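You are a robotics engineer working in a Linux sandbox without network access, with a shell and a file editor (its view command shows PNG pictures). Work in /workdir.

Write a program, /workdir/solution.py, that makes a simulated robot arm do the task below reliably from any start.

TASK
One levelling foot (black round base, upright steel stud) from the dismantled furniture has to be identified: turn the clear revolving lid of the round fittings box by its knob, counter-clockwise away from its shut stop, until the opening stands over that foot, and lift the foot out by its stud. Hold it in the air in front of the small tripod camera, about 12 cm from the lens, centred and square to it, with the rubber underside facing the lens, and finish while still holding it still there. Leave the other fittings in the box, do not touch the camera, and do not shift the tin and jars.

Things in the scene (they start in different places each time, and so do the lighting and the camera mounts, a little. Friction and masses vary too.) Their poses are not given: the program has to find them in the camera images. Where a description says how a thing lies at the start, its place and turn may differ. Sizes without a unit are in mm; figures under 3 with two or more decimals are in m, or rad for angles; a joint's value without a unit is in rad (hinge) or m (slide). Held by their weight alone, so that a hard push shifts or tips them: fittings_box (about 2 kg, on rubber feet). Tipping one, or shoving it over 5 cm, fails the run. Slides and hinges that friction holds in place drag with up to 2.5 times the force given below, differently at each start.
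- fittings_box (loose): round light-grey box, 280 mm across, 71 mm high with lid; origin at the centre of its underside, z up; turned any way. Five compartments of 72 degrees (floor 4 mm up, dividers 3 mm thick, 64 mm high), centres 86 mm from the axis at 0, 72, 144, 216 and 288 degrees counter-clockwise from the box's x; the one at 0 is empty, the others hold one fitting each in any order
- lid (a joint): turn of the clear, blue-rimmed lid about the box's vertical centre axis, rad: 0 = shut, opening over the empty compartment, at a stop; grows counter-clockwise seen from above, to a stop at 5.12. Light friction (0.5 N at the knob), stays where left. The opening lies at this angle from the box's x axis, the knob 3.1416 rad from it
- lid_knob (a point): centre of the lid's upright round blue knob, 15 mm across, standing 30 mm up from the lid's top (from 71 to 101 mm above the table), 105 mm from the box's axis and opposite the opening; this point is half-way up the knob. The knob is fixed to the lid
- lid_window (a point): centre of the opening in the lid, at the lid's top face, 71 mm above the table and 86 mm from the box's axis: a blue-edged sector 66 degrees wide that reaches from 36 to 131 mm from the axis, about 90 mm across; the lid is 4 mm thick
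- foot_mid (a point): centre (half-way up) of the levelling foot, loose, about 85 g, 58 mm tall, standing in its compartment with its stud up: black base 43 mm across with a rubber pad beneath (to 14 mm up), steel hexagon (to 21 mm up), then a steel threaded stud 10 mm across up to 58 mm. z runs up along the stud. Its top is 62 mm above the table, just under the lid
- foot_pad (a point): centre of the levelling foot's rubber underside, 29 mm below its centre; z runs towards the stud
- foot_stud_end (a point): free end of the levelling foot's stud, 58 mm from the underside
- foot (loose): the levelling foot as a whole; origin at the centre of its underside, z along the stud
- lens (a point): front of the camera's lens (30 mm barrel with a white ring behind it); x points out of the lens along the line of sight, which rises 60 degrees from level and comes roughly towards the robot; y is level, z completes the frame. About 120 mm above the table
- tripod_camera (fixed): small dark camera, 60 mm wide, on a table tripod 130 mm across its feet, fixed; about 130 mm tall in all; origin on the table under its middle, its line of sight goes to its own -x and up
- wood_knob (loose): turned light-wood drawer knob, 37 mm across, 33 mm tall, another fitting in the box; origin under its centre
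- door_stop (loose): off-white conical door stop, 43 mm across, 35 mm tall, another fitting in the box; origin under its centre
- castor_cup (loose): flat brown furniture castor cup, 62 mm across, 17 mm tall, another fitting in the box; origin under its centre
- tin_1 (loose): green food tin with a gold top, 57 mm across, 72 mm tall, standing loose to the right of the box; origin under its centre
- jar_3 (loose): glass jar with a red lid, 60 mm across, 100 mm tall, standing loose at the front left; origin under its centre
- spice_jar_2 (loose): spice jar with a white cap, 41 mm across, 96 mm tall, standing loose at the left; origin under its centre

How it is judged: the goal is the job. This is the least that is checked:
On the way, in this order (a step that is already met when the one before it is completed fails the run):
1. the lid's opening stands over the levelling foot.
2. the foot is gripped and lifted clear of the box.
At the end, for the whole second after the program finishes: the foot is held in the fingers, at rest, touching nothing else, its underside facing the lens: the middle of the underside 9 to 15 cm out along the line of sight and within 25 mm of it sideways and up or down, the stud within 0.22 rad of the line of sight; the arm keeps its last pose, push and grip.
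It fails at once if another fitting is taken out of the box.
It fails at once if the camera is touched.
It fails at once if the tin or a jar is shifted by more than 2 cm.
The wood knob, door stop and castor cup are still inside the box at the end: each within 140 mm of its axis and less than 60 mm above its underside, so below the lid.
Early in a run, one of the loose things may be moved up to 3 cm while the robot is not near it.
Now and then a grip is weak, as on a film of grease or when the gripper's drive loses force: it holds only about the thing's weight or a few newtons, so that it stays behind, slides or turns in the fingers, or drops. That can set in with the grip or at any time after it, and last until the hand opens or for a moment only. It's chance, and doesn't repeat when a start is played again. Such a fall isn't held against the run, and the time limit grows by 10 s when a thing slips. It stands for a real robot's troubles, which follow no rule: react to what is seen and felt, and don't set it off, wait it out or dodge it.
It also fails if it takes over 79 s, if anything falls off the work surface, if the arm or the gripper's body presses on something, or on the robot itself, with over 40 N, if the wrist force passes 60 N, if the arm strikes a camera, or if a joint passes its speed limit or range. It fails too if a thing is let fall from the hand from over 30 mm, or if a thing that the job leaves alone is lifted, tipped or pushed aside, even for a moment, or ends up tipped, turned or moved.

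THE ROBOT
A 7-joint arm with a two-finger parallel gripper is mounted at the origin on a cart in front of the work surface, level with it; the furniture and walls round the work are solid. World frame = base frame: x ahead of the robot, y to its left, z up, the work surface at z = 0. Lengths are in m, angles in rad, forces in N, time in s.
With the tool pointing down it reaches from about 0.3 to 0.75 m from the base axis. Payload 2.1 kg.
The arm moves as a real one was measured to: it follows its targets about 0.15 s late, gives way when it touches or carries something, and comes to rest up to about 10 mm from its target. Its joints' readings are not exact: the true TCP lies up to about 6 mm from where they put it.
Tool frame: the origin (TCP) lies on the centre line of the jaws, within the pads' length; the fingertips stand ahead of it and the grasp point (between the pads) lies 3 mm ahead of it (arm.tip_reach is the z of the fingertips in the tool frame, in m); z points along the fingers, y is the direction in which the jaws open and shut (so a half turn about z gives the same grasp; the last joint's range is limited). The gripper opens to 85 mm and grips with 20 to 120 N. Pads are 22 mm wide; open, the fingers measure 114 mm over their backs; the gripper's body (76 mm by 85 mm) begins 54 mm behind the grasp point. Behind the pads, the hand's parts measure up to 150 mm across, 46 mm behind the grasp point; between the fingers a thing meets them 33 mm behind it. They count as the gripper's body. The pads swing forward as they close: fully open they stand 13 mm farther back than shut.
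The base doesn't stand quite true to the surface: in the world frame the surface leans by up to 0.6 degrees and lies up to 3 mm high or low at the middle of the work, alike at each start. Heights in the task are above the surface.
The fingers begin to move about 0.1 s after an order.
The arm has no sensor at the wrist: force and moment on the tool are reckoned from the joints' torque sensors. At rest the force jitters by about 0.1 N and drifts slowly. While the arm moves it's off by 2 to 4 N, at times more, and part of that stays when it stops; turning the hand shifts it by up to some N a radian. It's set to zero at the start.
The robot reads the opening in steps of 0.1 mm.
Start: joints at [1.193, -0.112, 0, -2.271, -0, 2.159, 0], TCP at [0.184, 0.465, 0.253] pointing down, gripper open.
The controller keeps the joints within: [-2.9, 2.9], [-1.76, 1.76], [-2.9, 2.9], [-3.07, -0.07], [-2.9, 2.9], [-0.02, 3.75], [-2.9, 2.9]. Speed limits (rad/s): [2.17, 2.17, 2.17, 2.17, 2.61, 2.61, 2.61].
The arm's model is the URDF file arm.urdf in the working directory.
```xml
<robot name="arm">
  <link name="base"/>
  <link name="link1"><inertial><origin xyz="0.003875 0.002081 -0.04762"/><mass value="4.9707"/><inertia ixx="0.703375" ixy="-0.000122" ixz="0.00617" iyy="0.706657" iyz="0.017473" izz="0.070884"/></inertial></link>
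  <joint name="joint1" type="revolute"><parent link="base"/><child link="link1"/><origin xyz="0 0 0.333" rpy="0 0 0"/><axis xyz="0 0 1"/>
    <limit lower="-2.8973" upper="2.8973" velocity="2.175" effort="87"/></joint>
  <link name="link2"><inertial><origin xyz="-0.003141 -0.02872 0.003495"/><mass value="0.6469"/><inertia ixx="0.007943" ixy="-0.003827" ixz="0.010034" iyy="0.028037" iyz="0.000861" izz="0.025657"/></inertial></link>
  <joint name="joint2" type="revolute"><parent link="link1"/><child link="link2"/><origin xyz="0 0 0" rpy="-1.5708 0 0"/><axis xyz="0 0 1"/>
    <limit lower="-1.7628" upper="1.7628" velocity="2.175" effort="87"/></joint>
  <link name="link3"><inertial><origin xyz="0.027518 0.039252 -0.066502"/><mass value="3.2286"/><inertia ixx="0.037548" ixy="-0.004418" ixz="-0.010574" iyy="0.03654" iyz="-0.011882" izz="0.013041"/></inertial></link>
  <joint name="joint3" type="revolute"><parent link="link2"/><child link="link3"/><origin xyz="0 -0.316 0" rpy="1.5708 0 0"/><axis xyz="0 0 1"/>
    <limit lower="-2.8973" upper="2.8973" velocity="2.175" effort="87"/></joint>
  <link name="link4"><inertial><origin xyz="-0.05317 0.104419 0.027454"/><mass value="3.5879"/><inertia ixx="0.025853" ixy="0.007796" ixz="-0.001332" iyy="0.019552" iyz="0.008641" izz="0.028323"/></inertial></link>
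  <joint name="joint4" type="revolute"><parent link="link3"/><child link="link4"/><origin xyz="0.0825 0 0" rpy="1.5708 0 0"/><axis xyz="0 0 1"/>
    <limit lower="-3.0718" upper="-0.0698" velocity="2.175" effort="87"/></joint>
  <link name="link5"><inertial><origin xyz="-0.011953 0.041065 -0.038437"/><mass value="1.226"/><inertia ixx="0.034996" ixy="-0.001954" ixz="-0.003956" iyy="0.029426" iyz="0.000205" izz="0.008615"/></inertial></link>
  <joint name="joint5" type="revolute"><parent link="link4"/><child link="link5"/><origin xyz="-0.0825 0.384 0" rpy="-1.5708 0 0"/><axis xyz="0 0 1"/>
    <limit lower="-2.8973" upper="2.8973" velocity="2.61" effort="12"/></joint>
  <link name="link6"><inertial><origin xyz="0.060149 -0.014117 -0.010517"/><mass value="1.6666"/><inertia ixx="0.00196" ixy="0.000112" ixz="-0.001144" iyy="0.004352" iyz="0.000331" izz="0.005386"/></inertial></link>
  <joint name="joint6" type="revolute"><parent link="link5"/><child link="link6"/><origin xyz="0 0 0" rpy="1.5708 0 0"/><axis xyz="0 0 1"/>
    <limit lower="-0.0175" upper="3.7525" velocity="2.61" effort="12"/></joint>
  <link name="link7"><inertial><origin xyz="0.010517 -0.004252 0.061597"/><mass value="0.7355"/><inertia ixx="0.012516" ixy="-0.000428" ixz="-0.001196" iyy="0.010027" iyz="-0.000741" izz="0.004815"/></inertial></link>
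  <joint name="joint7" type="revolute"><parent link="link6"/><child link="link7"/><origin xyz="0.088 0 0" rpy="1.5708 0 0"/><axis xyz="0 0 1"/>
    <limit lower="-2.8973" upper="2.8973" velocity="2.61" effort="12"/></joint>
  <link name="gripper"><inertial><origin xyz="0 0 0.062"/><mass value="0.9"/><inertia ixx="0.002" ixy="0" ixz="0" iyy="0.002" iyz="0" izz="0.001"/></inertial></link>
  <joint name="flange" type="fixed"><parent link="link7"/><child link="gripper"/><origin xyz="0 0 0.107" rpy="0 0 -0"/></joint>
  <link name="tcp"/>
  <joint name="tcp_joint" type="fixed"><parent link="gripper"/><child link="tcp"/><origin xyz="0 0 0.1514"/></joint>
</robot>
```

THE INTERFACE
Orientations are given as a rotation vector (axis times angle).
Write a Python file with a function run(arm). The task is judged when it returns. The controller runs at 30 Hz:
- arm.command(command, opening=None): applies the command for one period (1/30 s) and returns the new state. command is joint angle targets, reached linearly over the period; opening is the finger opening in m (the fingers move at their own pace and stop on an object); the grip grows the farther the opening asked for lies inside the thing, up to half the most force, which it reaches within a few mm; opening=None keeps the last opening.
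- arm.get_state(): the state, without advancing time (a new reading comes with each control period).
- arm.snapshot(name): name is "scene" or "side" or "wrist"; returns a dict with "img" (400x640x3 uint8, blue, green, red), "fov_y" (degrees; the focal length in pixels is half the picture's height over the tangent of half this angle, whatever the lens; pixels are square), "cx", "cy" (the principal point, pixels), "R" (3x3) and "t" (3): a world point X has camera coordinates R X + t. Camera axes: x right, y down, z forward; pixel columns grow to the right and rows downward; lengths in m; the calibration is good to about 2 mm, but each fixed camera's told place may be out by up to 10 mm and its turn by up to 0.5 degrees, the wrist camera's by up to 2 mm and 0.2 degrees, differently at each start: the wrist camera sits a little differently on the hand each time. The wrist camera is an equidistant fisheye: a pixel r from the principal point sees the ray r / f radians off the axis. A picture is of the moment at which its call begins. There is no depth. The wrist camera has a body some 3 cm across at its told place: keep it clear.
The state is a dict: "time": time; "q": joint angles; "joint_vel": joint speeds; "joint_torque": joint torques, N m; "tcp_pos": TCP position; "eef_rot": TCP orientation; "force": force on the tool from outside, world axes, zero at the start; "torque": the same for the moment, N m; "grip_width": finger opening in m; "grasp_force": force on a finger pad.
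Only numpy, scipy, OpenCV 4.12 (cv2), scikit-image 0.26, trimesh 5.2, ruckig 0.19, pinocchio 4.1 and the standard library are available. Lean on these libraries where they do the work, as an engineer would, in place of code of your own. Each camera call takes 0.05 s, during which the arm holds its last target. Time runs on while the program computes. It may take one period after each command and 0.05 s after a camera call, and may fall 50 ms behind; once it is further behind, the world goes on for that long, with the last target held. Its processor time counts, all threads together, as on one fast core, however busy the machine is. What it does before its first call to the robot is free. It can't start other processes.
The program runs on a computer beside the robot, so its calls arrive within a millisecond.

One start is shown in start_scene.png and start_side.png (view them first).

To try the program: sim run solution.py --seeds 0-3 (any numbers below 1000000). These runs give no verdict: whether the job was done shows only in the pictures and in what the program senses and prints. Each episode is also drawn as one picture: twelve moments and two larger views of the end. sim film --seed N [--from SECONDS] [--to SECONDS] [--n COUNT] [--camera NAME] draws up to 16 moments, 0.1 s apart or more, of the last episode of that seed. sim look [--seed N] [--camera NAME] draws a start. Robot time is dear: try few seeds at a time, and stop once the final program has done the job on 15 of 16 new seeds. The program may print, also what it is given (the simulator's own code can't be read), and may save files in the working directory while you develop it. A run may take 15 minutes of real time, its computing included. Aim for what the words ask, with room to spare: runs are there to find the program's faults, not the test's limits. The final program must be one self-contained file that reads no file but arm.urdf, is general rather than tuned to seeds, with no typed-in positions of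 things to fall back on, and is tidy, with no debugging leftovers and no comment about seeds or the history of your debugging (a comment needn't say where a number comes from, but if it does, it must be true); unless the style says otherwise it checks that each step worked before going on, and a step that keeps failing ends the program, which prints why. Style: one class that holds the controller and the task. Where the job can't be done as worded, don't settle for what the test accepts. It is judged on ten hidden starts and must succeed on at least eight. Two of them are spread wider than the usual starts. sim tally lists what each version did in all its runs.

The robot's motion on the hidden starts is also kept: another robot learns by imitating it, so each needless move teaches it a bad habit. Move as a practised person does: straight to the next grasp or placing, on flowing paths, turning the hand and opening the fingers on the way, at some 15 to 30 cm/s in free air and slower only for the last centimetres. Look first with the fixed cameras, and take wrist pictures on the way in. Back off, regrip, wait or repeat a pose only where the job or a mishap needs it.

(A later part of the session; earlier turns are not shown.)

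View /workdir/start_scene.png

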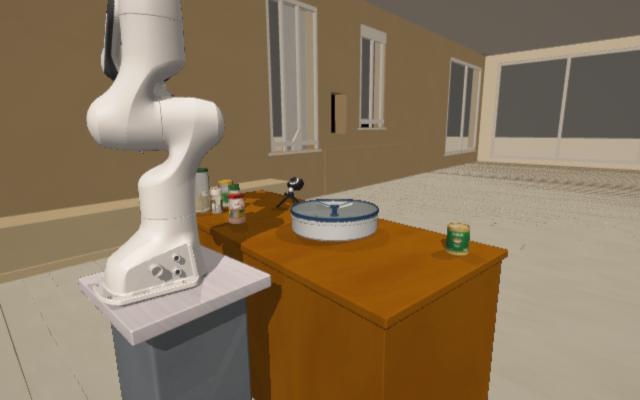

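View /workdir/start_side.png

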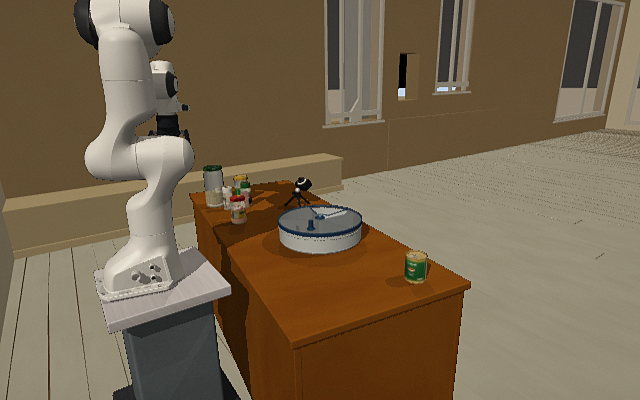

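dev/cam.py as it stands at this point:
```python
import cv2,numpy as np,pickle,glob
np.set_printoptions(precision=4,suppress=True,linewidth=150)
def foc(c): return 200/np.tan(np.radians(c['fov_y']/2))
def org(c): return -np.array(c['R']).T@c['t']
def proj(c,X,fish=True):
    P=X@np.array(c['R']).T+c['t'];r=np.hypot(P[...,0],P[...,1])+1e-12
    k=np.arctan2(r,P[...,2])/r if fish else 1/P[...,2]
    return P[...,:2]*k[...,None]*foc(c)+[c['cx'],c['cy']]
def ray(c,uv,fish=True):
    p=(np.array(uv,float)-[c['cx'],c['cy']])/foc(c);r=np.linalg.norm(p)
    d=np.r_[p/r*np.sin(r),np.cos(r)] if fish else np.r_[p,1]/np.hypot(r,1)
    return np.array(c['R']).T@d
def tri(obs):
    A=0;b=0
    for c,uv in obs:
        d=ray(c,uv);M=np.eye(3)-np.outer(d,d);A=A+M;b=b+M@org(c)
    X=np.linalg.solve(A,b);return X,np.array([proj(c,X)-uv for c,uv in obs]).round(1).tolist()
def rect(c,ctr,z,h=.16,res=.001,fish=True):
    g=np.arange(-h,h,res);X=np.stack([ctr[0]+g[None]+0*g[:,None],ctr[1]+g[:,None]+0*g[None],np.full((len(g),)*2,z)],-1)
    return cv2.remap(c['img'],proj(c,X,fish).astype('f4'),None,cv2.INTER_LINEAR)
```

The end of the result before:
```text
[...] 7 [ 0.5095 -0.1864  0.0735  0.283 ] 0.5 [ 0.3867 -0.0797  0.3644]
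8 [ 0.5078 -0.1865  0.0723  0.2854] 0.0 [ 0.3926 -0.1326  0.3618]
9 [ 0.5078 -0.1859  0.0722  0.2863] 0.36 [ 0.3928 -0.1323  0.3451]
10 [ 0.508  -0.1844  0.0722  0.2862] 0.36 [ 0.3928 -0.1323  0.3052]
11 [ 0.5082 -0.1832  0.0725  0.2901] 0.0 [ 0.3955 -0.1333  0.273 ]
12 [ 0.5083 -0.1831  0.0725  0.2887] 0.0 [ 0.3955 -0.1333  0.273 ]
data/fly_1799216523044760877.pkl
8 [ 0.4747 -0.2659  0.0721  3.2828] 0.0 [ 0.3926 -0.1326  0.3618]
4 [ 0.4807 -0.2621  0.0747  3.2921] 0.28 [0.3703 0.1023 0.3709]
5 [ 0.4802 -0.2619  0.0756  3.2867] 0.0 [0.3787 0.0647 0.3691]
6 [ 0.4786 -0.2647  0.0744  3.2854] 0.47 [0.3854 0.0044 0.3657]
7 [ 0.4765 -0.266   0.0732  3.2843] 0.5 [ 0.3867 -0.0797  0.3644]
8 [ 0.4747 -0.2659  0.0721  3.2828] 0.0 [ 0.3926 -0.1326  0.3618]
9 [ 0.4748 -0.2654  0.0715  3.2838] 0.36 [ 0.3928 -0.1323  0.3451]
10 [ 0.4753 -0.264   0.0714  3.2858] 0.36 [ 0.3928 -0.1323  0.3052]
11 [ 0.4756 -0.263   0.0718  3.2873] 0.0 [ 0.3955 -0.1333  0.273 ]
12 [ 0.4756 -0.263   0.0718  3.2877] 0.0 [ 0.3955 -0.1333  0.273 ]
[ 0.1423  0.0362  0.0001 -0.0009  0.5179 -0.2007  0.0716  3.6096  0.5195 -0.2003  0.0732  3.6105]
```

```bash
cd /workdir; cat > dev/t5.py <<'E'
from cam import *
from scipy.spatial.transform import Rotation as Rot
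fs=sorted(glob.glob('data/fly*'));rows=[]
for f in fs[:4]:
    D,W,_,_=pickle.load(open(f,'rb'));row=[]
    for n in(11,12,14):
        s,c=W[n];R=Rot.from_rotvec(s['eef_rot']).as_matrix();w=s['grip_width']/2
        im=cv2.resize((255*(c['img'][220:340,200:500]/255)**.5).astype('u1'),None,fx=2,fy=2,interpolation=cv2.INTER_CUBIC)
        tip={11:.009,12:.0205,14:.022}[n]
        for y in(-w,w):
            P=np.array([[x,y,z] for x,z in[(-.011,tip-.0375),(-.011,tip),(.011,tip),(.011,tip-.0375)]])@R.T+s['tcp_pos']
            cv2.polylines(im,[(((proj(c,P)-[200,220])*2+.5)*16).astype('i4')],True,(0,255,0),1,cv2.LINE_AA,4)
        row.append(im)
    rows.append(np.hstack(row))
cv2.imwrite('m.png',np.vstack(rows))
E
python dev/t5.py
```

View /workdir/m.png

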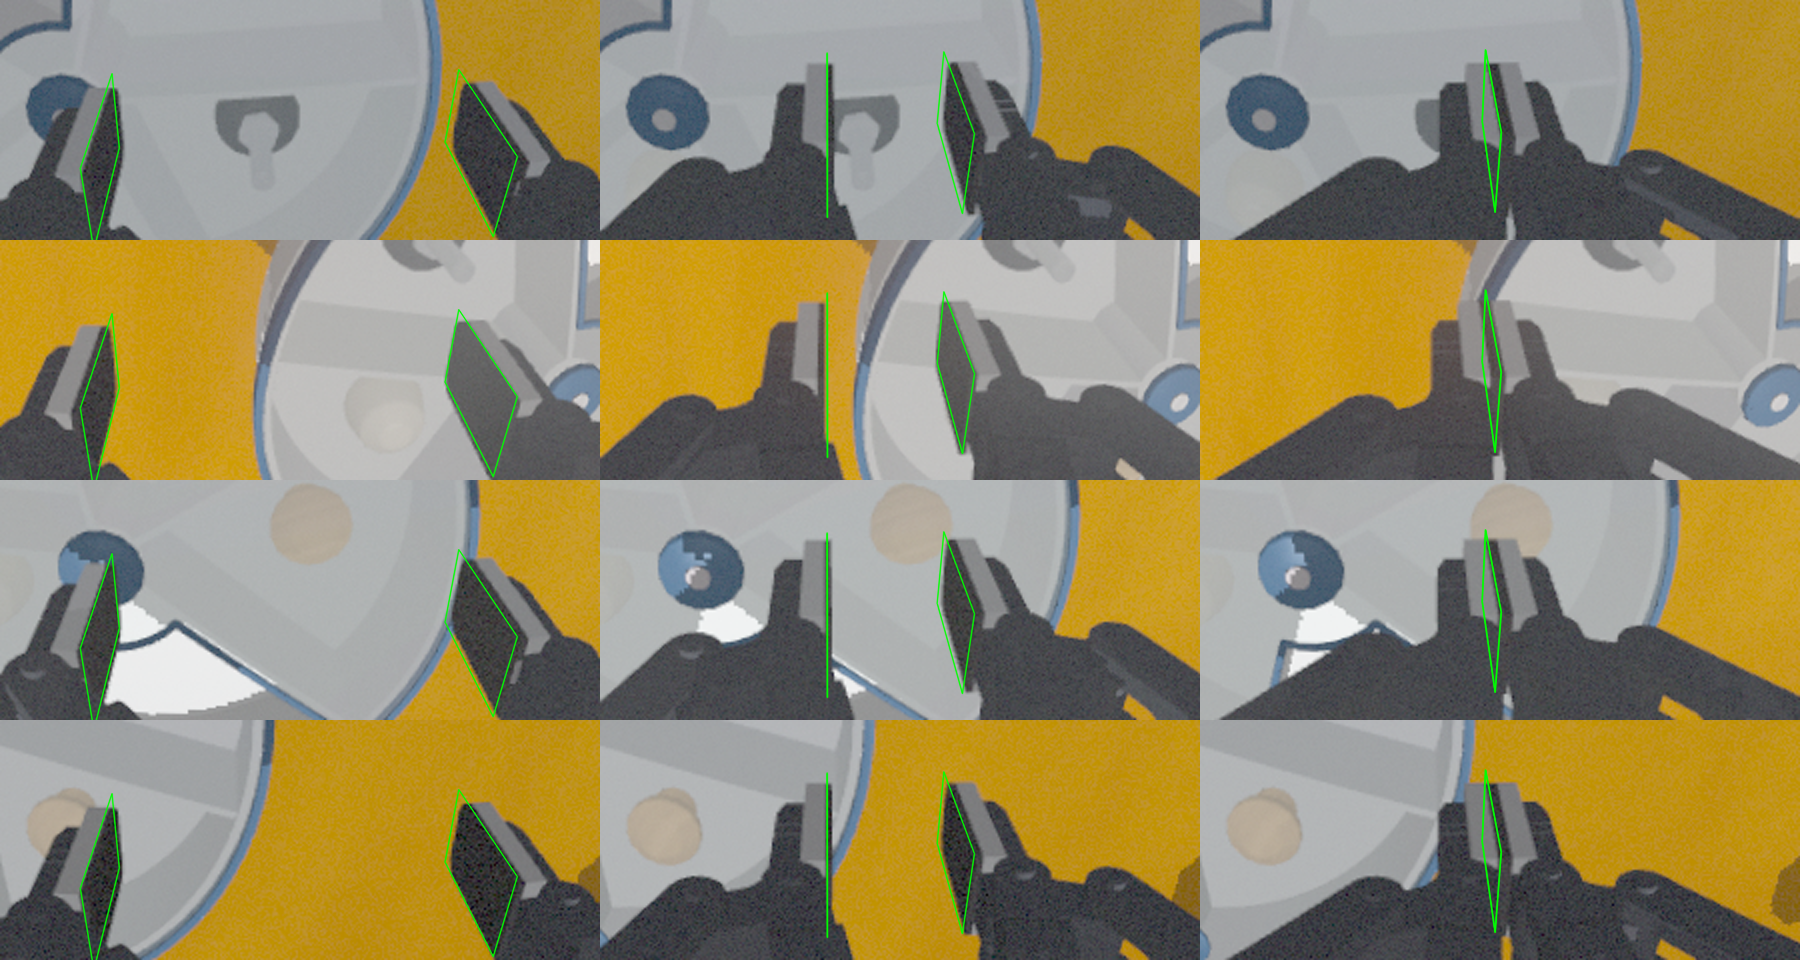

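```bash
cd /workdir; cat > dev/t6.py <<'E'
from cam import *
fs=sorted(glob.glob('data/fly*'))
D,W,L,_=pickle.load(open(fs[0],'rb'))
for q,s in L[:205:3]: print(round(s['time'],2),((q-s['q'])*1000).round(1),s['joint_vel'].round(2))
E
python dev/t6.py; python -c "import matplotlib"
```

```text
0.13 [-0.  -0.4 -0.  -0.6 -0.   0.8  0. ] [ 0.  0. -0.  0.  0. -0.  0.]
0.23 [-1.4 -1.9 -1.3 -2.2 -0.2  0.9  0.9] [0. 0. 0. 0. 0. 0. 0.]
0.33 [-6.9 -7.8 -6.2 -8.2 -0.9  1.3  4.3] [-0.   -0.   -0.01 -0.   -0.   -0.    0.  ]
0.43 [-17.4 -19.1 -12.9 -19.   -2.7   1.8  11.2] [-0.03  0.   -0.06 -0.02 -0.   -0.    0.  ]
0.53 [-28.7 -35.5 -20.2 -32.9  -6.    2.3  21.6] [-0.11 -0.   -0.12 -0.04  0.    0.   -0.  ]
0.63 [-38.3 -51.6 -26.9 -45.4 -11.2   2.4  35.2] [-0.19 -0.07 -0.19 -0.1  -0.   -0.    0.  ]
0.73 [-45.9 -59.9 -32.4 -50.9 -18.7   1.7  50.7] [-0.27 -0.14 -0.25 -0.15 -0.   -0.    0.01]
0.83 [-51.2 -58.1 -36.2 -47.8 -25.7   0.3  63.8] [-0.33 -0.19 -0.3  -0.17 -0.05 -0.    0.06]
0.98 [-35.  -38.8 -21.3 -29.7 -24.1  -1.8  66.3] [-0.37 -0.17 -0.33 -0.14 -0.08 -0.    0.09]
1.08 [-41.5 -27.1 -28.7 -17.7 -28.9  -4.2  74.8] [-0.25 -0.11 -0.2  -0.08 -0.04 -0.    0.15]
1.18 [-49.  -15.5 -36.7  -5.  -27.4  -6.6  67.8] [-0.29 -0.04 -0.26 -0.02 -0.1  -0.    0.2 ]
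1.28 [-44.3  -5.7 -33.    6.4 -22.2  -8.9  63.4] [-0.35  0.   -0.32  0.   -0.07 -0.    0.1 ]
1.43 [-16.9   3.5  -9.3  15.3 -17.6 -10.9  59.7] [-0.26 -0.   -0.24  0.05 -0.01  0.    0.07]
1.53 [-13.1  11.2  -7.8  20.9 -18.1 -12.3  56.8] [-0.11  0.   -0.09  0.03 -0.   -0.    0.14]
1.63 [-12.5  15.9  -7.6  23.  -17.8 -13.2  43.7] [-0.07  0.   -0.08  0.04 -0.01  0.    0.14]
1.73 [ -7.8  17.6  -2.2  21.9 -17.1 -13.4  34.5] [-0.07  0.   -0.08  0.03 -0.   -0.    0.06]
1.83 [ -2.6  17.1   3.2  19.9 -17.  -13.5  30.2] [-0.03  0.01 -0.03  0.01 -0.    0.    0.04]
1.93 [ -1.4  16.1   4.3  19.  -17.1 -13.5  26.4] [ 0.    0.01  0.    0.   -0.   -0.    0.04]
2.03 [ -1.4  15.    4.3  18.7 -17.1 -13.5  23.9] [-0.    0.01 -0.    0.    0.   -0.    0.02]
2.13 [ -1.4  14.3   4.3  18.4 -17.1 -13.5  22.9] [0.   0.   0.   0.   0.   0.   0.01]
2.28 [ -1.6  13.9   4.1  18.  -17.2 -13.4  22.5] [ 0. -0.  0.  0.  0.  0.  0.]
2.38 [ -4.4  11.7   1.9  15.4 -18.4 -13.   24.6] [-0.    0.   -0.    0.   -0.   -0.    0.01]
2.48 [-12.4   5.6  -4.1   8.5 -21.7 -11.8  28.8] [-0.01 -0.   -0.01  0.   -0.    0.    0.04]
2.58 [-23.6  -4.5 -12.3  -2.8 -25.5  -9.7  35.2] [-0.07 -0.   -0.06  0.   -0.04  0.    0.05]
2.68 [-33.8 -17.4 -19.1 -16.5 -28.8  -7.   44.6] [-0.15  0.   -0.13 -0.02 -0.06 -0.    0.06]
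2.78 [-41.2 -30.5 -23.7 -27.6 -31.8  -4.   55.7] [-0.23  0.   -0.19 -0.05 -0.08 -0.    0.07]
2.88 [-45.5 -40.8 -26.8 -33.6 -33.6  -1.   65.1] [-0.28 -0.02 -0.22 -0.07 -0.1  -0.    0.1 ]
3.03 [-31.4 -39.7 -16.6 -29.4 -29.    2.   65.8] [-0.27 -0.08 -0.21 -0.08 -0.06 -0.    0.05]
3.13 [-37.9 -33.  -24.3 -25.  -31.5   4.8  69. ] [-0.21 -0.09 -0.16 -0.07 -0.08 -0.    0.19]
3.23 [-39.5 -24.7 -27.2 -18.8 -27.6   7.2  61.7] [-0.26 -0.04 -0.22 -0.04 -0.09 -0.    0.16]
3.38 [-18.  -18.8  -9.7 -13.9 -20.9   9.1  54.3] [-0.24 -0.   -0.21 -0.   -0.03  0.    0.06]
3.48 [-12.7 -15.3  -6.9 -10.9 -21.6  10.4  53.6] [-0.11 -0.   -0.08 -0.   -0.   -0.    0.11]
3.58 [-10.2 -13.3  -5.8  -9.2 -21.4  11.   43.1] [-0.07 -0.   -0.06 -0.   -0.01  0.    0.12]
3.68 [ -5.5 -12.7  -1.5  -8.7 -20.4  11.2  34.3] [-0.05 -0.   -0.05  0.   -0.01 -0.    0.06]
3.78 [ -1.8 -12.7   1.9  -8.6 -20.3  11.2  29.7] [-0.02  0.   -0.01  0.   -0.   -0.    0.04]
3.88 [ -1.3 -12.7   2.3  -8.7 -20.3  11.2  26.2] [-0.   -0.   -0.   -0.    0.    0.    0.03]
3.98 [ -1.3 -12.7   2.3  -8.7 -20.3  11.2  24.3] [-0.   -0.    0.   -0.    0.    0.    0.01]
4.08 [ -1.3 -12.7   2.2  -8.7 -20.3  11.2  23.6] [ 0.  0.  0. -0. -0. -0.  0.]
4.23 [ -1.9 -12.9   1.5  -8.9 -20.6  11.2  22. ] [ 0.  0. -0. -0.  0.  0. -0.]
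4.33 [ -5.6 -14.1  -3.3  -9.9 -22.5  11.6  14.9] [ 0. -0. -0.  0. -0. -0.  0.]
4.43 [-13.3 -16.5 -13.2 -12.  -25.4  12.5  -1.8] [-0.02 -0.   -0.03  0.   -0.03  0.    0.  ]
4.53 [-22.1 -19.1 -24.8 -14.2 -26.2  13.9 -29.4] [-0.08  0.   -0.11 -0.   -0.08 -0.    0.  ]
4.63 [-28.7 -20.3 -35.4 -14.7 -24.7  15.9 -59. ] [-0.14  0.   -0.19  0.   -0.09 -0.   -0.19]
4.73 [-31.4 -17.9 -43.5 -11.7 -22.8  18.2 -78.1] [-0.2  -0.   -0.27  0.   -0.08 -0.   -0.36]
4.83 [-30.1 -10.5 -48.8  -3.9 -19.   20.8 -89.7] [-0.23  0.   -0.32  0.   -0.07 -0.   -0.47]
4.98 [-17.    2.3 -37.3   6.4 -12.5  23.2 -74.8] [-0.16  0.   -0.24  0.02 -0.    0.01 -0.39]
5.08 [-20.3  18.9 -47.2  18.5  -6.3  23.9 -90.8] [-0.12  0.   -0.26  0.05 -0.02  0.03 -0.4 ]
5.18 [-19.3  35.7 -45.6  28.1   2.9  23.1 -93.1] [-0.15  0.03 -0.34  0.08 -0.    0.03 -0.49]
5.33 [ -6.4  41.  -19.   26.5  11.4  19.7 -58.2] [-0.11  0.09 -0.24  0.1  -0.    0.02 -0.36]
5.43 [ -6.1  42.9 -15.4  27.4  17.9  18.6 -54.4] [-0.02  0.1  -0.12  0.08  0.    0.02 -0.21]
5.53 [ -7.2  36.7  -9.8  22.9  21.   17.2 -46.2] [-0.01  0.12 -0.1   0.09 -0.    0.01 -0.16]
5.63 [ -6.4  26.4  -2.3  15.6  21.5  16.7 -34.3] [-0.01  0.09 -0.06  0.07  0.    0.   -0.11]
5.73 [ -6.   19.3   1.2  10.8  21.5  16.6 -27.8] [ 0.    0.05 -0.01  0.03  0.   -0.   -0.03]
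5.83 [ -6.   16.3   1.3   9.   21.6  16.6 -26.3] [ 0.    0.01  0.    0.01  0.   -0.   -0.01]
5.93 [ -6.   15.7   1.3   8.7  21.6  16.6 -25.8] [ 0.  0. -0.  0.  0.  0. -0.]
6.08 [ -6.   15.8   1.3   8.5  21.6  16.7 -25.6] [ 0.  0. -0. -0. -0. -0. -0.]
6.18 [ -5.7  18.6   0.3   6.2  23.4  21.3 -27.1] [-0.  0. -0. -0.  0.  0. -0.]
6.28 [ -4.6  28.7  -3.   -1.9  30.3  37.9 -32.2] [-0.    0.01 -0.    0.   -0.   -0.   -0.01]
6.38 [ -2.4  44.3  -8.4 -15.2  42.8  65.2 -41.5] [-0.    0.08 -0.01 -0.03  0.05  0.09 -0.04]
6.48 [  0.6  61.2 -13.3 -24.4  56.7  88.9 -52.2] [ 0.    0.18 -0.03 -0.13  0.13  0.26 -0.1 ]
6.63 [  3.7  58.8 -12.4 -14.3  59.1  79.6 -53.4] [ 0.    0.33 -0.05 -0.2   0.24  0.42 -0.19]
6.73 [  5.5  64.6 -12.3 -14.5  73.9  86.  -63.8] [ 0.    0.31 -0.02 -0.1   0.23  0.34 -0.16]
6.83 [  5.6  65.8 -10.5 -13.4  79.2  84.1 -68. ] [-0.    0.32 -0.02 -0.12  0.31  0.36 -0.23]
6.98 [  4.7  39.6  -7.6  -4.2  58.   56.  -52.1] [ 0.    0.27 -0.   -0.04  0.21  0.23 -0.15]
7.08 [  4.1  24.7  -6.6  -4.   46.6  44.3 -43.9] [-0.    0.19 -0.   -0.01  0.19  0.15 -0.14]
7.18 [  4.   10.5  -6.5  -3.9  32.5  33.3 -33.4] [-0.    0.11 -0.    0.    0.1   0.08 -0.08]
7.28 [  4.    4.5  -6.5  -3.9  26.5  28.2 -28.7] [-0.    0.02  0.   -0.    0.03  0.02 -0.02]
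7.38 [  4.    4.3  -6.5  -3.9  25.2  27.  -27.6] [-0.   -0.   -0.    0.    0.01  0.01 -0.  ]
7.48 [  4.1   4.3  -6.5  -3.9  24.9  26.6 -27.4] [ 0. -0.  0.  0.  0.  0. -0.]
Traceback (most recent call last):
  File "<string>", line 1, in <module>
    import matplotlib
ModuleNotFoundError: No module named 'matplotlib'
```

```bash
cd /workdir; cat > solution.py <<'E'
"""Turn the lid of the fittings box, lift out the levelling foot and show its underside to the camera."""
import cv2
import numpy as np
import pinocchio as pin
import ruckig
from scipy.optimize import minimize

cv2.setNumThreads(1)

UP = np.array([0.0, 0.0, 1.0])

# The things (m, rad).
LID_TOP = 0.071
RIM_RADIUS = 0.1423
WINDOW_INNER, WINDOW_OUTER, WINDOW_MID, WINDOW_HALF = 0.036, 0.132, 0.086, 0.576
KNOB_ORBIT, KNOB_HEIGHT, KNOB_WIDTH = 0.105, 0.030, 0.015
BOX_FLOOR = 0.004
BASE_RADIUS, BASE_HEIGHT, FOOT_HEIGHT, STUD_WIDTH = 0.0215, 0.014, 0.058, 0.010
BALL = np.array([0.0, 0.0, 0.077])        # the tripod's ball joint, in the tripod's frame
LENS = np.array([-0.0205 * -1, 0.0, 0.119])
SIGHT = np.array([-0.5, 0.0, 0.866])
SHOW_DISTANCE = 0.12

# The arm.
PERIOD = 1 / 30
LAG = 0.13
STICTION = np.array([0.004, 0.012, 0.004, 0.010, 0.018, 0.018, 0.022])
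JOINT_LOW = np.array([-2.9, -1.76, -2.9, -3.07, -2.9, -0.02, -2.9]) + 0.05
JOINT_HIGH = np.array([2.9, 1.76, 2.9, -0.07, 2.9, 3.75, 2.9]) - 0.05
WRIST_RANGE = 2.65
READY_OPENING = 0.032


class FootInspection:
    def __init__(self, arm):
        self.arm = arm

    # ------------------------------------------------------------------ pictures

    def prepare(self, shot, fisheye, opening):
        view = dict(R=np.asarray(shot["R"]), t=np.asarray(shot["t"]), fisheye=fisheye,
                    f=200 / np.tan(np.radians(shot["fov_y"]) / 2), centre=np.array([shot["cx"], shot["cy"]]))
        view["eye"] = -view["R"].T @ view["t"]
        blue, _, red = cv2.split(cv2.GaussianBlur(shot["img"].astype(np.float32), (0, 0), 0.8))
        view["light"] = cv2.log(red + 10)
        view["white"] = cv2.log(blue + 20)
        view["hue"] = (blue - red) / (blue + red + 40)
        view["clear"] = np.ones_like(red)
        if fisheye:
            spread = 1000 * opening
            hand = [(125, 400), (125, 372), (262 - spread, 288), (308 - spread, 286), (310 - spread, 256),
                    (326 - spread, 244), (366 + spread, 244), (384 + spread, 256), (394 + spread, 280),
                    (432 + spread, 282), (580, 352), (580, 400)]
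            cv2.fillPoly(view["clear"], [np.array(hand, np.int32)], 0)
        lines = cv2.morphologyEx(np.maximum(view["hue"], -0.03), cv2.MORPH_TOPHAT, np.ones((21, 21), np.uint8))
        view["blue"] = np.clip((lines - 0.04) / 0.1, 0, 1) * view["clear"]
        return view

    @staticmethod
    def project(view, points):
        p = (points @ view["R"].T + view["t"]).astype(np.float32)
        if view["fisheye"]:
            off_axis = np.sqrt(p[..., 0] ** 2 + p[..., 1] ** 2) + 1e-9
            scale = np.arctan2(off_axis, p[..., 2]) / off_axis
        else:
            scale = 1 / np.maximum(p[..., 2], 1e-3)
        return (p[..., :2] * (scale * view["f"])[..., None] + view["centre"]).astype(np.float32)

    @staticmethod
    def back_project(view, pixels, height):
        """Where the rays of wrist-camera pixels meet a level plane."""
        p = (pixels - view["centre"]) / view["f"]
        angle = np.linalg.norm(p, axis=1, keepdims=True) + 1e-9
        rays = np.c_[p / angle * np.sin(angle), np.cos(angle)] @ view["R"]
        return view["eye"] + rays * (view["eye"][2] - height) / np.maximum(-rays[:, 2:], 1e-3)

    @staticmethod
    def sample(image, pixels):
        return cv2.remap(image, pixels, None, cv2.INTER_LINEAR)

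    @staticmethod
    def place(model, poses):
        """Model points for each pose (x, y, z, turn): an array poses x points x 3."""
        c, s = np.cos(poses[:, 3:4]), np.sin(poses[:, 3:4])
        x, y, z = model.T
        return np.stack([c * x - s * y + poses[:, 0:1], s * x + c * y + poses[:, 1:2], z + poses[:, 2:3]], -1)

    @staticmethod
    def polar(radius, angle, height=0.0):
        radius, angle, height = np.broadcast_arrays(radius, angle, height)
        return np.stack([radius * np.cos(angle), radius * np.sin(angle), height], -1)

    @staticmethod
    def grid(*axes):
        return np.stack(np.meshgrid(*axes, indexing="ij"), -1).reshape(-1, len(axes))

    @staticmethod
    def polish(score, start, steps):
        """Climb from start to the score's peak; a parameter whose step is zero stays as it is."""
        basis = np.diag(steps)[np.flatnonzero(steps)]
        n = len(basis)
        result = minimize(lambda u: -score((start + u @ basis)[None])[0], np.zeros(n), method="Nelder-Mead",
                          options=dict(initial_simplex=np.r_[np.zeros((1, n)), np.eye(n)], xatol=0.08, fatol=1,
                                       maxfev=25 * n))
        return start + result.x @ basis, -result.fun

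    # ------------------------------------------------------------------ the lid

    def fit_lid(self, view, places, height):
        """The lid's pose (x, y, top, window angle) from its blue lines, and the shares of rim and window found."""
        rim = self.polar(RIM_RADIUS, np.linspace(0, 2 * np.pi, 48, endpoint=False), -0.001)
        edge = np.linspace(WINDOW_INNER, WINDOW_OUTER, 12)
        window = np.r_[self.polar(edge, WINDOW_HALF), self.polar(edge, -WINDOW_HALF),
                       self.polar(WINDOW_INNER, np.linspace(-0.45, 0.45, 4)),
                       self.polar(WINDOW_OUTER, np.linspace(-0.45, 0.45, 6)),
                       self.polar(KNOB_ORBIT, np.pi, np.linspace(0.004, 0.026, 10))]
        soft = cv2.GaussianBlur(view["blue"], (0, 0), 1.8 if view["fisheye"] else 0.8)

        def cover(model, poses, image=soft):
            return self.sample(image, self.project(view, self.place(model, poses))).mean(1)

        poses = np.c_[places, np.tile([height, 0.0], (len(places), 1))]
        pose = poses[cover(rim, poses).argmax()]
        pose, _ = self.polish(lambda p: cover(rim, p), pose, [0.003, 0.003, 0.003, 0])
        poses = self.grid(*pose[:3], np.arange(-np.pi, np.pi, 0.03))
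        pose = poses[cover(window, poses).argmax()]
        both = np.r_[rim, window]
        pose, _ = self.polish(lambda p: cover(both, p), pose, [0.0015, 0.0015, 0.0015, 0.015])
        return pose, cover(rim, pose[None], view["blue"])[0], cover(window, pose[None], view["blue"])[0]

    # ------------------------------------------------------------------ the foot

    def base_score(self, view, centres, axes, contrast):
        """How much of the outline of the black base shows, for each centre and axis of the base."""
        sight = centres - view["eye"]
        sight /= np.linalg.norm(sight, axis=1, keepdims=True)
        right = view["R"][0] - sight * (sight @ view["R"][0])[:, None]
        down = view["R"][1] - sight * (sight @ view["R"][1])[:, None]
        around = np.linspace(0, 2 * np.pi, 32, endpoint=False)[:, None]
        normals = np.cos(around) * right[:, None] + np.sin(around) * down[:, None]
        normals /= np.linalg.norm(normals, axis=2, keepdims=True)
        axes = np.reshape(axes, (-1, 1, 3))
        along = (normals * axes).sum(2, keepdims=True)
        radial = normals - along * axes
        radial /= np.linalg.norm(radial, axis=2, keepdims=True) + 1e-6
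        outline = centres[:, None] + BASE_RADIUS * radial + np.where(along > 0, 0.004, -0.007) * axes
        margin = normals * 2.2 * np.linalg.norm(centres[0] - view["eye"]) / view["f"]
        inner, outer = self.project(view, outline - margin), self.project(view, outline + margin)
        hue = self.sample(view["hue"], inner)
        step = (self.sample(view["light"], outer) - self.sample(view["light"], inner)
                - 5 * np.maximum(0, np.maximum(self.sample(view["hue"], outer), -0.15) - hue))
        usable = (self.sample(view["clear"], inner) * self.sample(view["clear"], outer)
                  * (1 - self.sample(view["blue"], inner)))
        return (np.tanh(np.maximum(step, 0) / contrast) * usable).mean(1)

    def fit_standing_foot(self, view, places, floor):
        """The centre of the standing foot's base, and its score."""
        centres = np.c_[places, np.full(len(places), floor + BASE_HEIGHT / 2)]

        def score(c):
            return self.base_score(view, c, UP, 0.4)

        return self.polish(score, centres[score(centres).argmax()], [0.002, 0.002, 0])

    # ------------------------------------------------------------------ the tripod camera

    def tripod_score(self, view, poses):
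        """How well dark legs, bright ball and white ring show for each pose (x, y, z, turn) of the tripod."""
        def look(model, *layers):
            pixels = self.project(view, self.place(model, poses))
            return [self.sample(view[layer], pixels) for layer in layers]

        eye = self.place((view["eye"] - poses[0, :3])[None], np.array([[0, 0, 0, -poses[0, 3]]]))[0, 0]
        share = np.linspace(0, 0.7, 6)[:, None]
        legs, flanks = [], []
        for angle in (0, 2 * np.pi / 3, -2 * np.pi / 3):
            toe, hip = self.polar(0.060, angle, 0.005), self.polar(0.008, angle, 0.055)
            side = np.cross(hip - toe, eye - toe)
            legs.append(toe + share * (hip - toe))
            flanks.append(np.tile(0.007 * side / np.linalg.norm(side), (len(share), 1)))
        legs, flanks = np.concatenate(legs), np.concatenate(flanks)
        around = np.linspace(0, 2 * np.pi, 16, endpoint=False)[:, None]
        spokes = np.cos(around) * [0, 1, 0] + np.sin(around) * [SIGHT[2], 0, -SIGHT[0]]
        ring = LENS - 0.007 * SIGHT
        model = np.r_[legs, legs + flanks, legs - flanks, ring + 0.0175 * spokes, ring + 0.023 * spokes,
                      LENS + 0.008 * spokes]
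        light, clear = look(model, "light", "clear")
        cuts = np.cumsum([18, 18, 18, 16, 16])
        leg, left, right, band, body, glass = np.split(light, cuts, 1)
        seen = np.split(clear, cuts, 1)
        leg_score = np.tanh((np.minimum(left, right) - leg) / 0.7) * seen[0] * seen[1] * seen[2]
        ring_score = np.tanh((band - (body + glass) / 2) / 0.9) * seen[3] * seen[4]
        return (np.maximum(leg_score, 0).mean(1) + ring_score.mean(1)) / 2

    def find_tripod(self, view):
        """Try each small white spot as the tripod's ball joint; return the best pose and its score."""
        spots = cv2.GaussianBlur(view["white"], (0, 0), 3) - cv2.blur(view["white"], (25, 25))
        rows, columns = np.nonzero((spots == cv2.dilate(spots, np.ones((11, 11), np.uint8)))
                                   & (spots > 0.3) & (view["clear"] > 0))
        order = np.argsort(-spots[rows, columns])
        balls = self.back_project(view, np.c_[columns, rows][order], BALL[2])
        best, best_score = None, 0.0
        for x, y, _ in balls[np.linalg.norm(balls, axis=1) < 1.0][:8]:
            poses = self.grid(x + np.array([0, -0.003, 0.003]), y + np.array([0, -0.003, 0.003]), 0.0,
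                              np.arctan2(y, x) + np.array(sorted(np.arange(-1.0, 1.01, 0.1), key=abs)))
            scores = self.tripod_score(view, poses)
            if scores.max() > best_score:
                best, best_score = poses[scores.argmax()], scores.max()
        if best_score < 0.2:
            return best, best_score
        return self.polish(lambda p: self.tripod_score(view, p), best, [0.002, 0.002, 0.003, 0.05])
E
cat > dev/t7.py <<'E'
import sys,time;sys.path.insert(0,'.')
from cam import *
import solution as S
T=S.FootInspection(None)
for f in sorted(glob.glob('data/fly*')):
    D,W,_,_=pickle.load(open(f,'rb'));print(f)
    for n in D:
        t=time.time();v=T.prepare(D[n],False,0);lid,a,b=T.fit_lid(v,T.grid(np.arange(.25,.8,.01),np.arange(-.6,.6,.01)),.071);print(n,lid,round(a,2),round(b,2),round(time.time()-t,3))
    for i,(s,c) in enumerate(W[:13]):
        t0=time.time();v=T.prepare(c,True,s['grip_width']);t1=time.time()
        g=np.arange(-.06,.061,.005);l,a,b=T.fit_lid(v,lid[:2]+T.grid(g,g),.071);t2=time.time()
        P=T.grid(np.arange(.07,.105,.005),l[3]+np.arange(.8,5.4,.05));P=l[:2]+T.polar(*P.T)[:,:2]
        ft,fs=T.fit_standing_foot(v,P,l[2]-.067);t3=time.time()
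        Q=P[np.linalg.norm(P-ft[:2],axis=1)>.05];_,f2=T.fit_standing_foot(v,Q,l[2]-.067);t3b=time.time()
        tp,ts=T.find_tripod(v);t4=time.time()
        print(i,l,'%.2f %.2f'%(a,b),ft[:2],'%.2f %.2f'%(fs,f2),tp,'%.2f'%ts,(np.array([t1-t0,t2-t1,t3-t2,t4-t3b])*1000).round())
E
OMP_NUM_THREADS=1 python dev/t7.py
```

```text
data/fly_1799216518036113155.pkl
scene [ 0.531  -0.1902  0.0658 -2.6826] 0.44 0.46 0.063
side [ 0.5189 -0.182   0.0537 -2.6967] 0.78 0.75 0.028
0 [ 0.5183 -0.1904  0.0725  2.2151] 0.06 0.05 [ 0.5499 -0.131 ] 0.24 0.13 [0.6038 0.3053 0.0001 0.6426] 0.71 [ 4.  7.  7. 30.]
1 [ 0.531  -0.2049  0.0617  0.0533] 0.31 0.23 [ 0.5859 -0.1339] 0.30 0.21 [0.2599 0.2293 0.     0.4108] 0.14 [ 3.  8.  7. 10.]
2 [ 0.5289 -0.1963  0.0714 -2.6015] 0.48 0.43 [ 0.574 -0.126] 0.36 0.16 [ 0.3937 -0.2057  0.      0.5094] 0.20 [ 3.  7.  6. 10.]
3 [ 0.5273 -0.1958  0.0757 -2.6416] 0.64 0.72 [ 0.5725 -0.123 ] 0.43 0.17 [0.4254 0.4285 0.     0.8961] 0.19 [ 3.  7.  6. 10.]
4 [ 0.525  -0.1971  0.0761 -2.662 ] 0.92 0.98 [ 0.5675 -0.1221] 0.79 0.26 [ 0.4258  0.6582 -0.0002 -0.7524] 0.50 [ 3.  7.  6. 36.]
5 [ 0.5237 -0.1972  0.0764 -2.6667] 0.83 0.99 [ 0.5647 -0.1222] 0.82 0.31 [ 0.2695  0.1394 -0.0045  1.5458] 0.22 [ 3.  7.  6. 26.]
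6 [ 0.522  -0.1979  0.076  -2.6661] 0.70 0.77 [ 0.5622 -0.1219] 0.55 0.30 [0.5849 0.292  0.0005 0.6251] 0.66 [ 3.  7.  7. 26.]
7 [ 0.5195 -0.1999  0.073  -2.6678] 0.66 0.77 [ 0.5615 -0.124 ] 0.41 0.27 [ 0.5818  0.2887 -0.0007  0.6413] 0.77 [ 3.  8.  8. 29.]
8 [ 0.5179 -0.2005  0.0719 -2.6721] 0.62 0.76 [ 0.5588 -0.1245] 0.49 0.13 [ 0.5804  0.289  -0.0028  0.6386] 0.76 [ 3.  7.  7. 22.]
9 [ 0.5179 -0.1997  0.0718 -2.6685] 0.60 0.77 [ 0.5601 -0.1237] 0.37 0.13 [ 0.5799  0.2894 -0.0029  0.6321] 0.76 [ 3.  6.  6. 27.]
10 [ 0.5182 -0.1981  0.0719 -2.6677] 0.58 0.77 [ 0.5221 -0.2996] 0.14 0.03 [ 0.5792  0.2891 -0.0033  0.6071] 0.74 [ 3.  6.  8. 27.]
11 [ 0.5184 -0.197   0.0717 -2.6658] 0.58 0.77 [ 0.5294 -0.2957] 0.13 0.03 [ 0.2965 -0.3882 -0.0001  0.1523] 0.25 [ 3.  7.  6. 30.]
12 [ 0.5184 -0.1969  0.0719 -2.6654] 0.62 0.77 [ 0.5283 -0.2968] 0.14 0.06 [ 0.2928 -0.3879  0.0012  0.1928] 0.25 [ 3.  7.  7. 30.]
data/fly_1799216518056521449.pkl
scene [0.5785 0.0456 0.0572 2.6451] 0.62 0.42 0.035
side [0.5658 0.0365 0.0513 2.6305] 0.79 0.69 0.026
0 [0.5637 0.027  0.0762 2.7382] 0.43 0.74 [ 0.5472 -0.0633] 0.22 0.23 [0.6534 0.3355 0.0121 0.3973] 0.76 [ 3.  7.  7. 35.]
1 [0.5624 0.0236 0.0757 2.7445] 0.80 0.99 [ 0.5045 -0.0372] 0.40 0.28 [ 0.4391 -0.0433  0.      0.9084] 0.10 [ 3.  7.  7. 11.]
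2 [0.5614 0.0213 0.0751 2.7424] 0.93 1.00 [ 0.5034 -0.0418] 0.48 0.18 [ 0.4253 -0.0093  0.0004 -0.6955] 0.22 [ 3.  7.  6. 21.]
3 [0.5598 0.02   0.0749 2.7426] 0.71 1.00 [ 0.5008 -0.0412] 0.61 0.15 [ 0.4309 -0.0416  0.      0.9114] 0.17 [ 3.  7.  6. 10.]
4 [0.5579 0.0177 0.0724 2.7385] 0.56 0.66 [ 0.4995 -0.044 ] 0.74 0.12 [ 0.4269  0.6612 -0.001  -0.7713] 0.50 [ 2.  7.  6. 34.]
5 [0.5564 0.0165 0.0708 2.7353] 0.45 0.56 [ 0.4979 -0.0447] 0.86 0.11 [ 0.2701  0.1424 -0.0002  1.5037] 0.22 [ 3.  6.  6. 27.]
6 [0.5547 0.0164 0.07   2.7394] 0.45 0.59 [ 0.4959 -0.0453] 0.85 0.10 [ 0.3757 -0.3997  0.0003  0.1041] 0.28 [ 3.  6.  6. 24.]
7 [0.552  0.0165 0.067  2.7297] 0.42 0.64 [ 0.4935 -0.0455] 0.84 0.10 [ 0.6453  0.321  -0.0027  0.4043] 0.61 [ 3.  9.  6. 25.]
8 [0.5503 0.017  0.0665 2.7379] 0.45 0.71 [ 0.4914 -0.0454] 0.82 0.19 [ 0.6431  0.3192 -0.0035  0.3928] 0.60 [ 3.  7.  6. 30.]
9 [0.55   0.0176 0.0667 2.7358] 0.45 0.72 [ 0.4913 -0.0448] 0.81 0.16 [ 0.6437  0.3216 -0.0047  0.3869] 0.61 [ 3.  7.  7. 30.]
10 [0.55   0.0194 0.0673 2.7382] 0.46 0.76 [ 0.4911 -0.0433] 0.82 0.14 [ 0.6413  0.32   -0.0026  0.3934] 0.65 [ 3.  6.  7. 27.]
11 [0.5497 0.0203 0.0679 2.7388] 0.41 0.76 [ 0.491  -0.0424] 0.80 0.13 [ 0.6414  0.3216 -0.0028  0.3873] 0.64 [ 3.  6.  6. 25.]
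12 [0.5497 0.0204 0.0678 2.7395] 0.42 0.76 [ 0.4909 -0.0423] 0.80 0.21 [ 0.6413  0.3218 -0.0029  0.3847] 0.63 [ 3.  7.  7. 30.]
data/fly_1799216519154196755.pkl
scene [ 0.5083 -0.1708  0.0596  0.242 ] 0.59 0.42 0.029
side [ 0.5182 -0.165   0.0545  0.2546] 0.82 0.71 0.024
0 [ 0.524  -0.1985  0.0495  1.3208] 0.05 0.18 [ 0.5987 -0.2012] 0.19 0.13 [0.5816 0.3193 0.013  0.3517] 0.76 [ 3.  9.  8. 36.]
1 [ 0.5182 -0.18    0.0716  1.3323] 0.35 0.07 [ 0.4232 -0.1882] 0.15 0.14 [0.3604 0.2482 0.     0.2127] 0.07 [ 3.  7.  6. 11.]
2 [ 0.5185 -0.1815  0.0732  0.1908] 0.53 0.52 [ 0.5575 -0.2666] 0.20 0.12 [ 0.3766 -0.1916  0.     -1.1333] 0.25 [ 3.  7.  7. 29.]
3 [ 0.5168 -0.1817  0.0759  0.2453] 0.69 0.94 [ 0.5538 -0.2577] 0.21 0.10 [ 0.4174  0.4524  0.     -0.1708] 0.19 [ 3.  8.  6. 10.]
4 [ 0.5149 -0.1831  0.0756  0.254 ] 0.92 0.97 [ 0.4583 -0.249 ] 0.33 0.23 [ 0.4228  0.65    0.0006 -0.1057] 0.32 [ 3.  6.  6. 25.]
5 [ 0.5138 -0.1834  0.0757  0.2596] 0.82 0.84 [ 0.4564 -0.2461] 0.39 0.27 [ 0.2698  0.1422 -0.0017  1.513 ] 0.22 [ 3.  6.  6. 22.]
6 [ 0.5119 -0.1838  0.0756  0.2598] 0.69 0.72 [ 0.4551 -0.2488] 0.49 0.16 [0.5787 0.3072 0.0002 0.3767] 0.79 [ 2.  6.  7. 24.]
7 [ 0.5096 -0.1858  0.0733  0.2737] 0.66 0.39 [ 0.4524 -0.2505] 0.73 0.16 [ 0.5762  0.3055 -0.003   0.3625] 0.77 [ 3.  6.  6. 24.]
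8 [ 0.5076 -0.1862  0.0713  0.3227] 0.62 0.23 [ 0.45   -0.2507] 0.83 0.04 [ 0.5742  0.3034 -0.0033  0.3563] 0.75 [ 3.  7.  6. 31.]
9 [ 0.5077 -0.1857  0.0713  0.1399] 0.61 0.21 [ 0.4499 -0.2499] 0.81 0.11 [ 0.5733  0.303  -0.0027  0.3524] 0.75 [ 3.  6.  6. 26.]
10 [ 0.5078 -0.1843  0.0717  0.3518] 0.60 0.14 [ 0.4505 -0.2486] 0.80 0.16 [ 0.5739  0.3084 -0.0041  0.3578] 0.74 [ 3.  6.  7. 24.]
11 [ 0.5079 -0.1832  0.0711  0.365 ] 0.58 0.13 [ 0.4509 -0.2476] 0.75 0.15 [ 0.5736  0.3093 -0.004   0.3586] 0.46 [ 2.  6.  6. 35.]
12 [ 0.5081 -0.1832  0.0718  0.3541] 0.64 0.12 [ 0.4508 -0.2473] 0.75 0.16 [ 0.5723  0.3061 -0.0022  0.3593] 0.46 [ 3.  6.  6. 39.]
data/fly_1799216523044760877.pkl
scene [ 0.4734 -0.248   0.0611 -3.016 ] 0.62 0.57 0.028
side [ 0.4743 -0.2482  0.0691 -3.0201] 0.86 0.76 0.025
0 [ 0.4143 -0.3082  0.071  -3.1416] 0.00 0.00 [ 0.3656 -0.3584] 0.00 0.00 [ 0.6033  0.16   -0.0008  0.376 ] 0.70 [ 3.  5.  6. 22.]
1 [ 0.4809 -0.2573  0.0684  1.6988] 0.21 0.17 [ 0.4813 -0.3437] 0.20 0.15 [ 0.6006  0.1575 -0.0003  0.3517] 0.82 [ 3.  9.  9. 30.]
2 [ 0.4812 -0.2607  0.0678  2.2006] 0.33 0.28 [ 0.4185 -0.3354] 0.30 0.24 [0.5968 0.157  0.001  0.3469] 0.69 [ 2.  7.  7. 23.]
3 [ 0.4834 -0.2645  0.068  -2.9098] 0.50 0.44 [ 0.5571 -0.2855] 0.21 0.22 [ 0.3968  0.4161  0.     -0.1908] 0.16 [ 3.  7.  6. 10.]
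4 [ 0.4808 -0.2641  0.0719 -2.9814] 0.67 0.95 [ 0.4746 -0.3446] 0.26 0.21 [ 0.4279  0.6523  0.0021 -0.0922] 0.32 [ 3.  6.  6. 26.]
5 [ 0.4802 -0.263   0.0735 -2.9854] 0.92 0.97 [ 0.5545 -0.3172] 0.26 0.23 [ 0.5555  0.6344 -0.0016  0.0254] 0.32 [ 3.  7.  7. 27.]
6 [ 0.4785 -0.2651  0.0728 -2.9876] 0.95 0.96 [ 0.5529 -0.3193] 0.48 0.33 [ 0.3855  0.4262 -0.0021  1.1777] 0.25 [ 3.  6.  7. 28.]
7 [ 0.4764 -0.2658  0.0722 -2.9912] 0.79 0.98 [ 0.5502 -0.3189] 0.69 0.29 [0.5898 0.1512 0.     0.457 ] 0.16 [ 3.  7.  7. 10.]
8 [ 0.4745 -0.2661  0.0704 -2.9952] 0.75 0.91 [ 0.5485 -0.3176] 0.88 0.28 [ 0.5834  0.1511 -0.0008  0.3961] 0.68 [ 3.  7.  6. 26.]
9 [ 0.4747 -0.2652  0.0703 -2.9913] 0.74 0.77 [ 0.548  -0.3167] 0.87 0.22 [0.5825 0.1505 0.     0.394 ] 0.60 [ 3.  7.  7. 25.]
10 [ 0.4752 -0.264   0.0704 -2.99  ] 0.73 0.77 [ 0.5489 -0.3163] 0.81 0.25 [ 0.5837  0.155  -0.0018  0.3896] 0.57 [ 3.  6.  7. 28.]
11 [ 0.4755 -0.2628  0.0709 -2.9869] 0.73 0.77 [ 0.5495 -0.3144] 0.63 0.18 [ 0.586   0.1586 -0.0053  0.3889] 0.56 [ 3.  6.  7. 26.]
12 [ 0.4755 -0.263   0.0707 -2.988 ] 0.75 0.77 [ 0.5498 -0.3147] 0.62 0.19 [ 0.5862  0.1591 -0.0054  0.3872] 0.69 [ 3.  6.  6. 26.]
```

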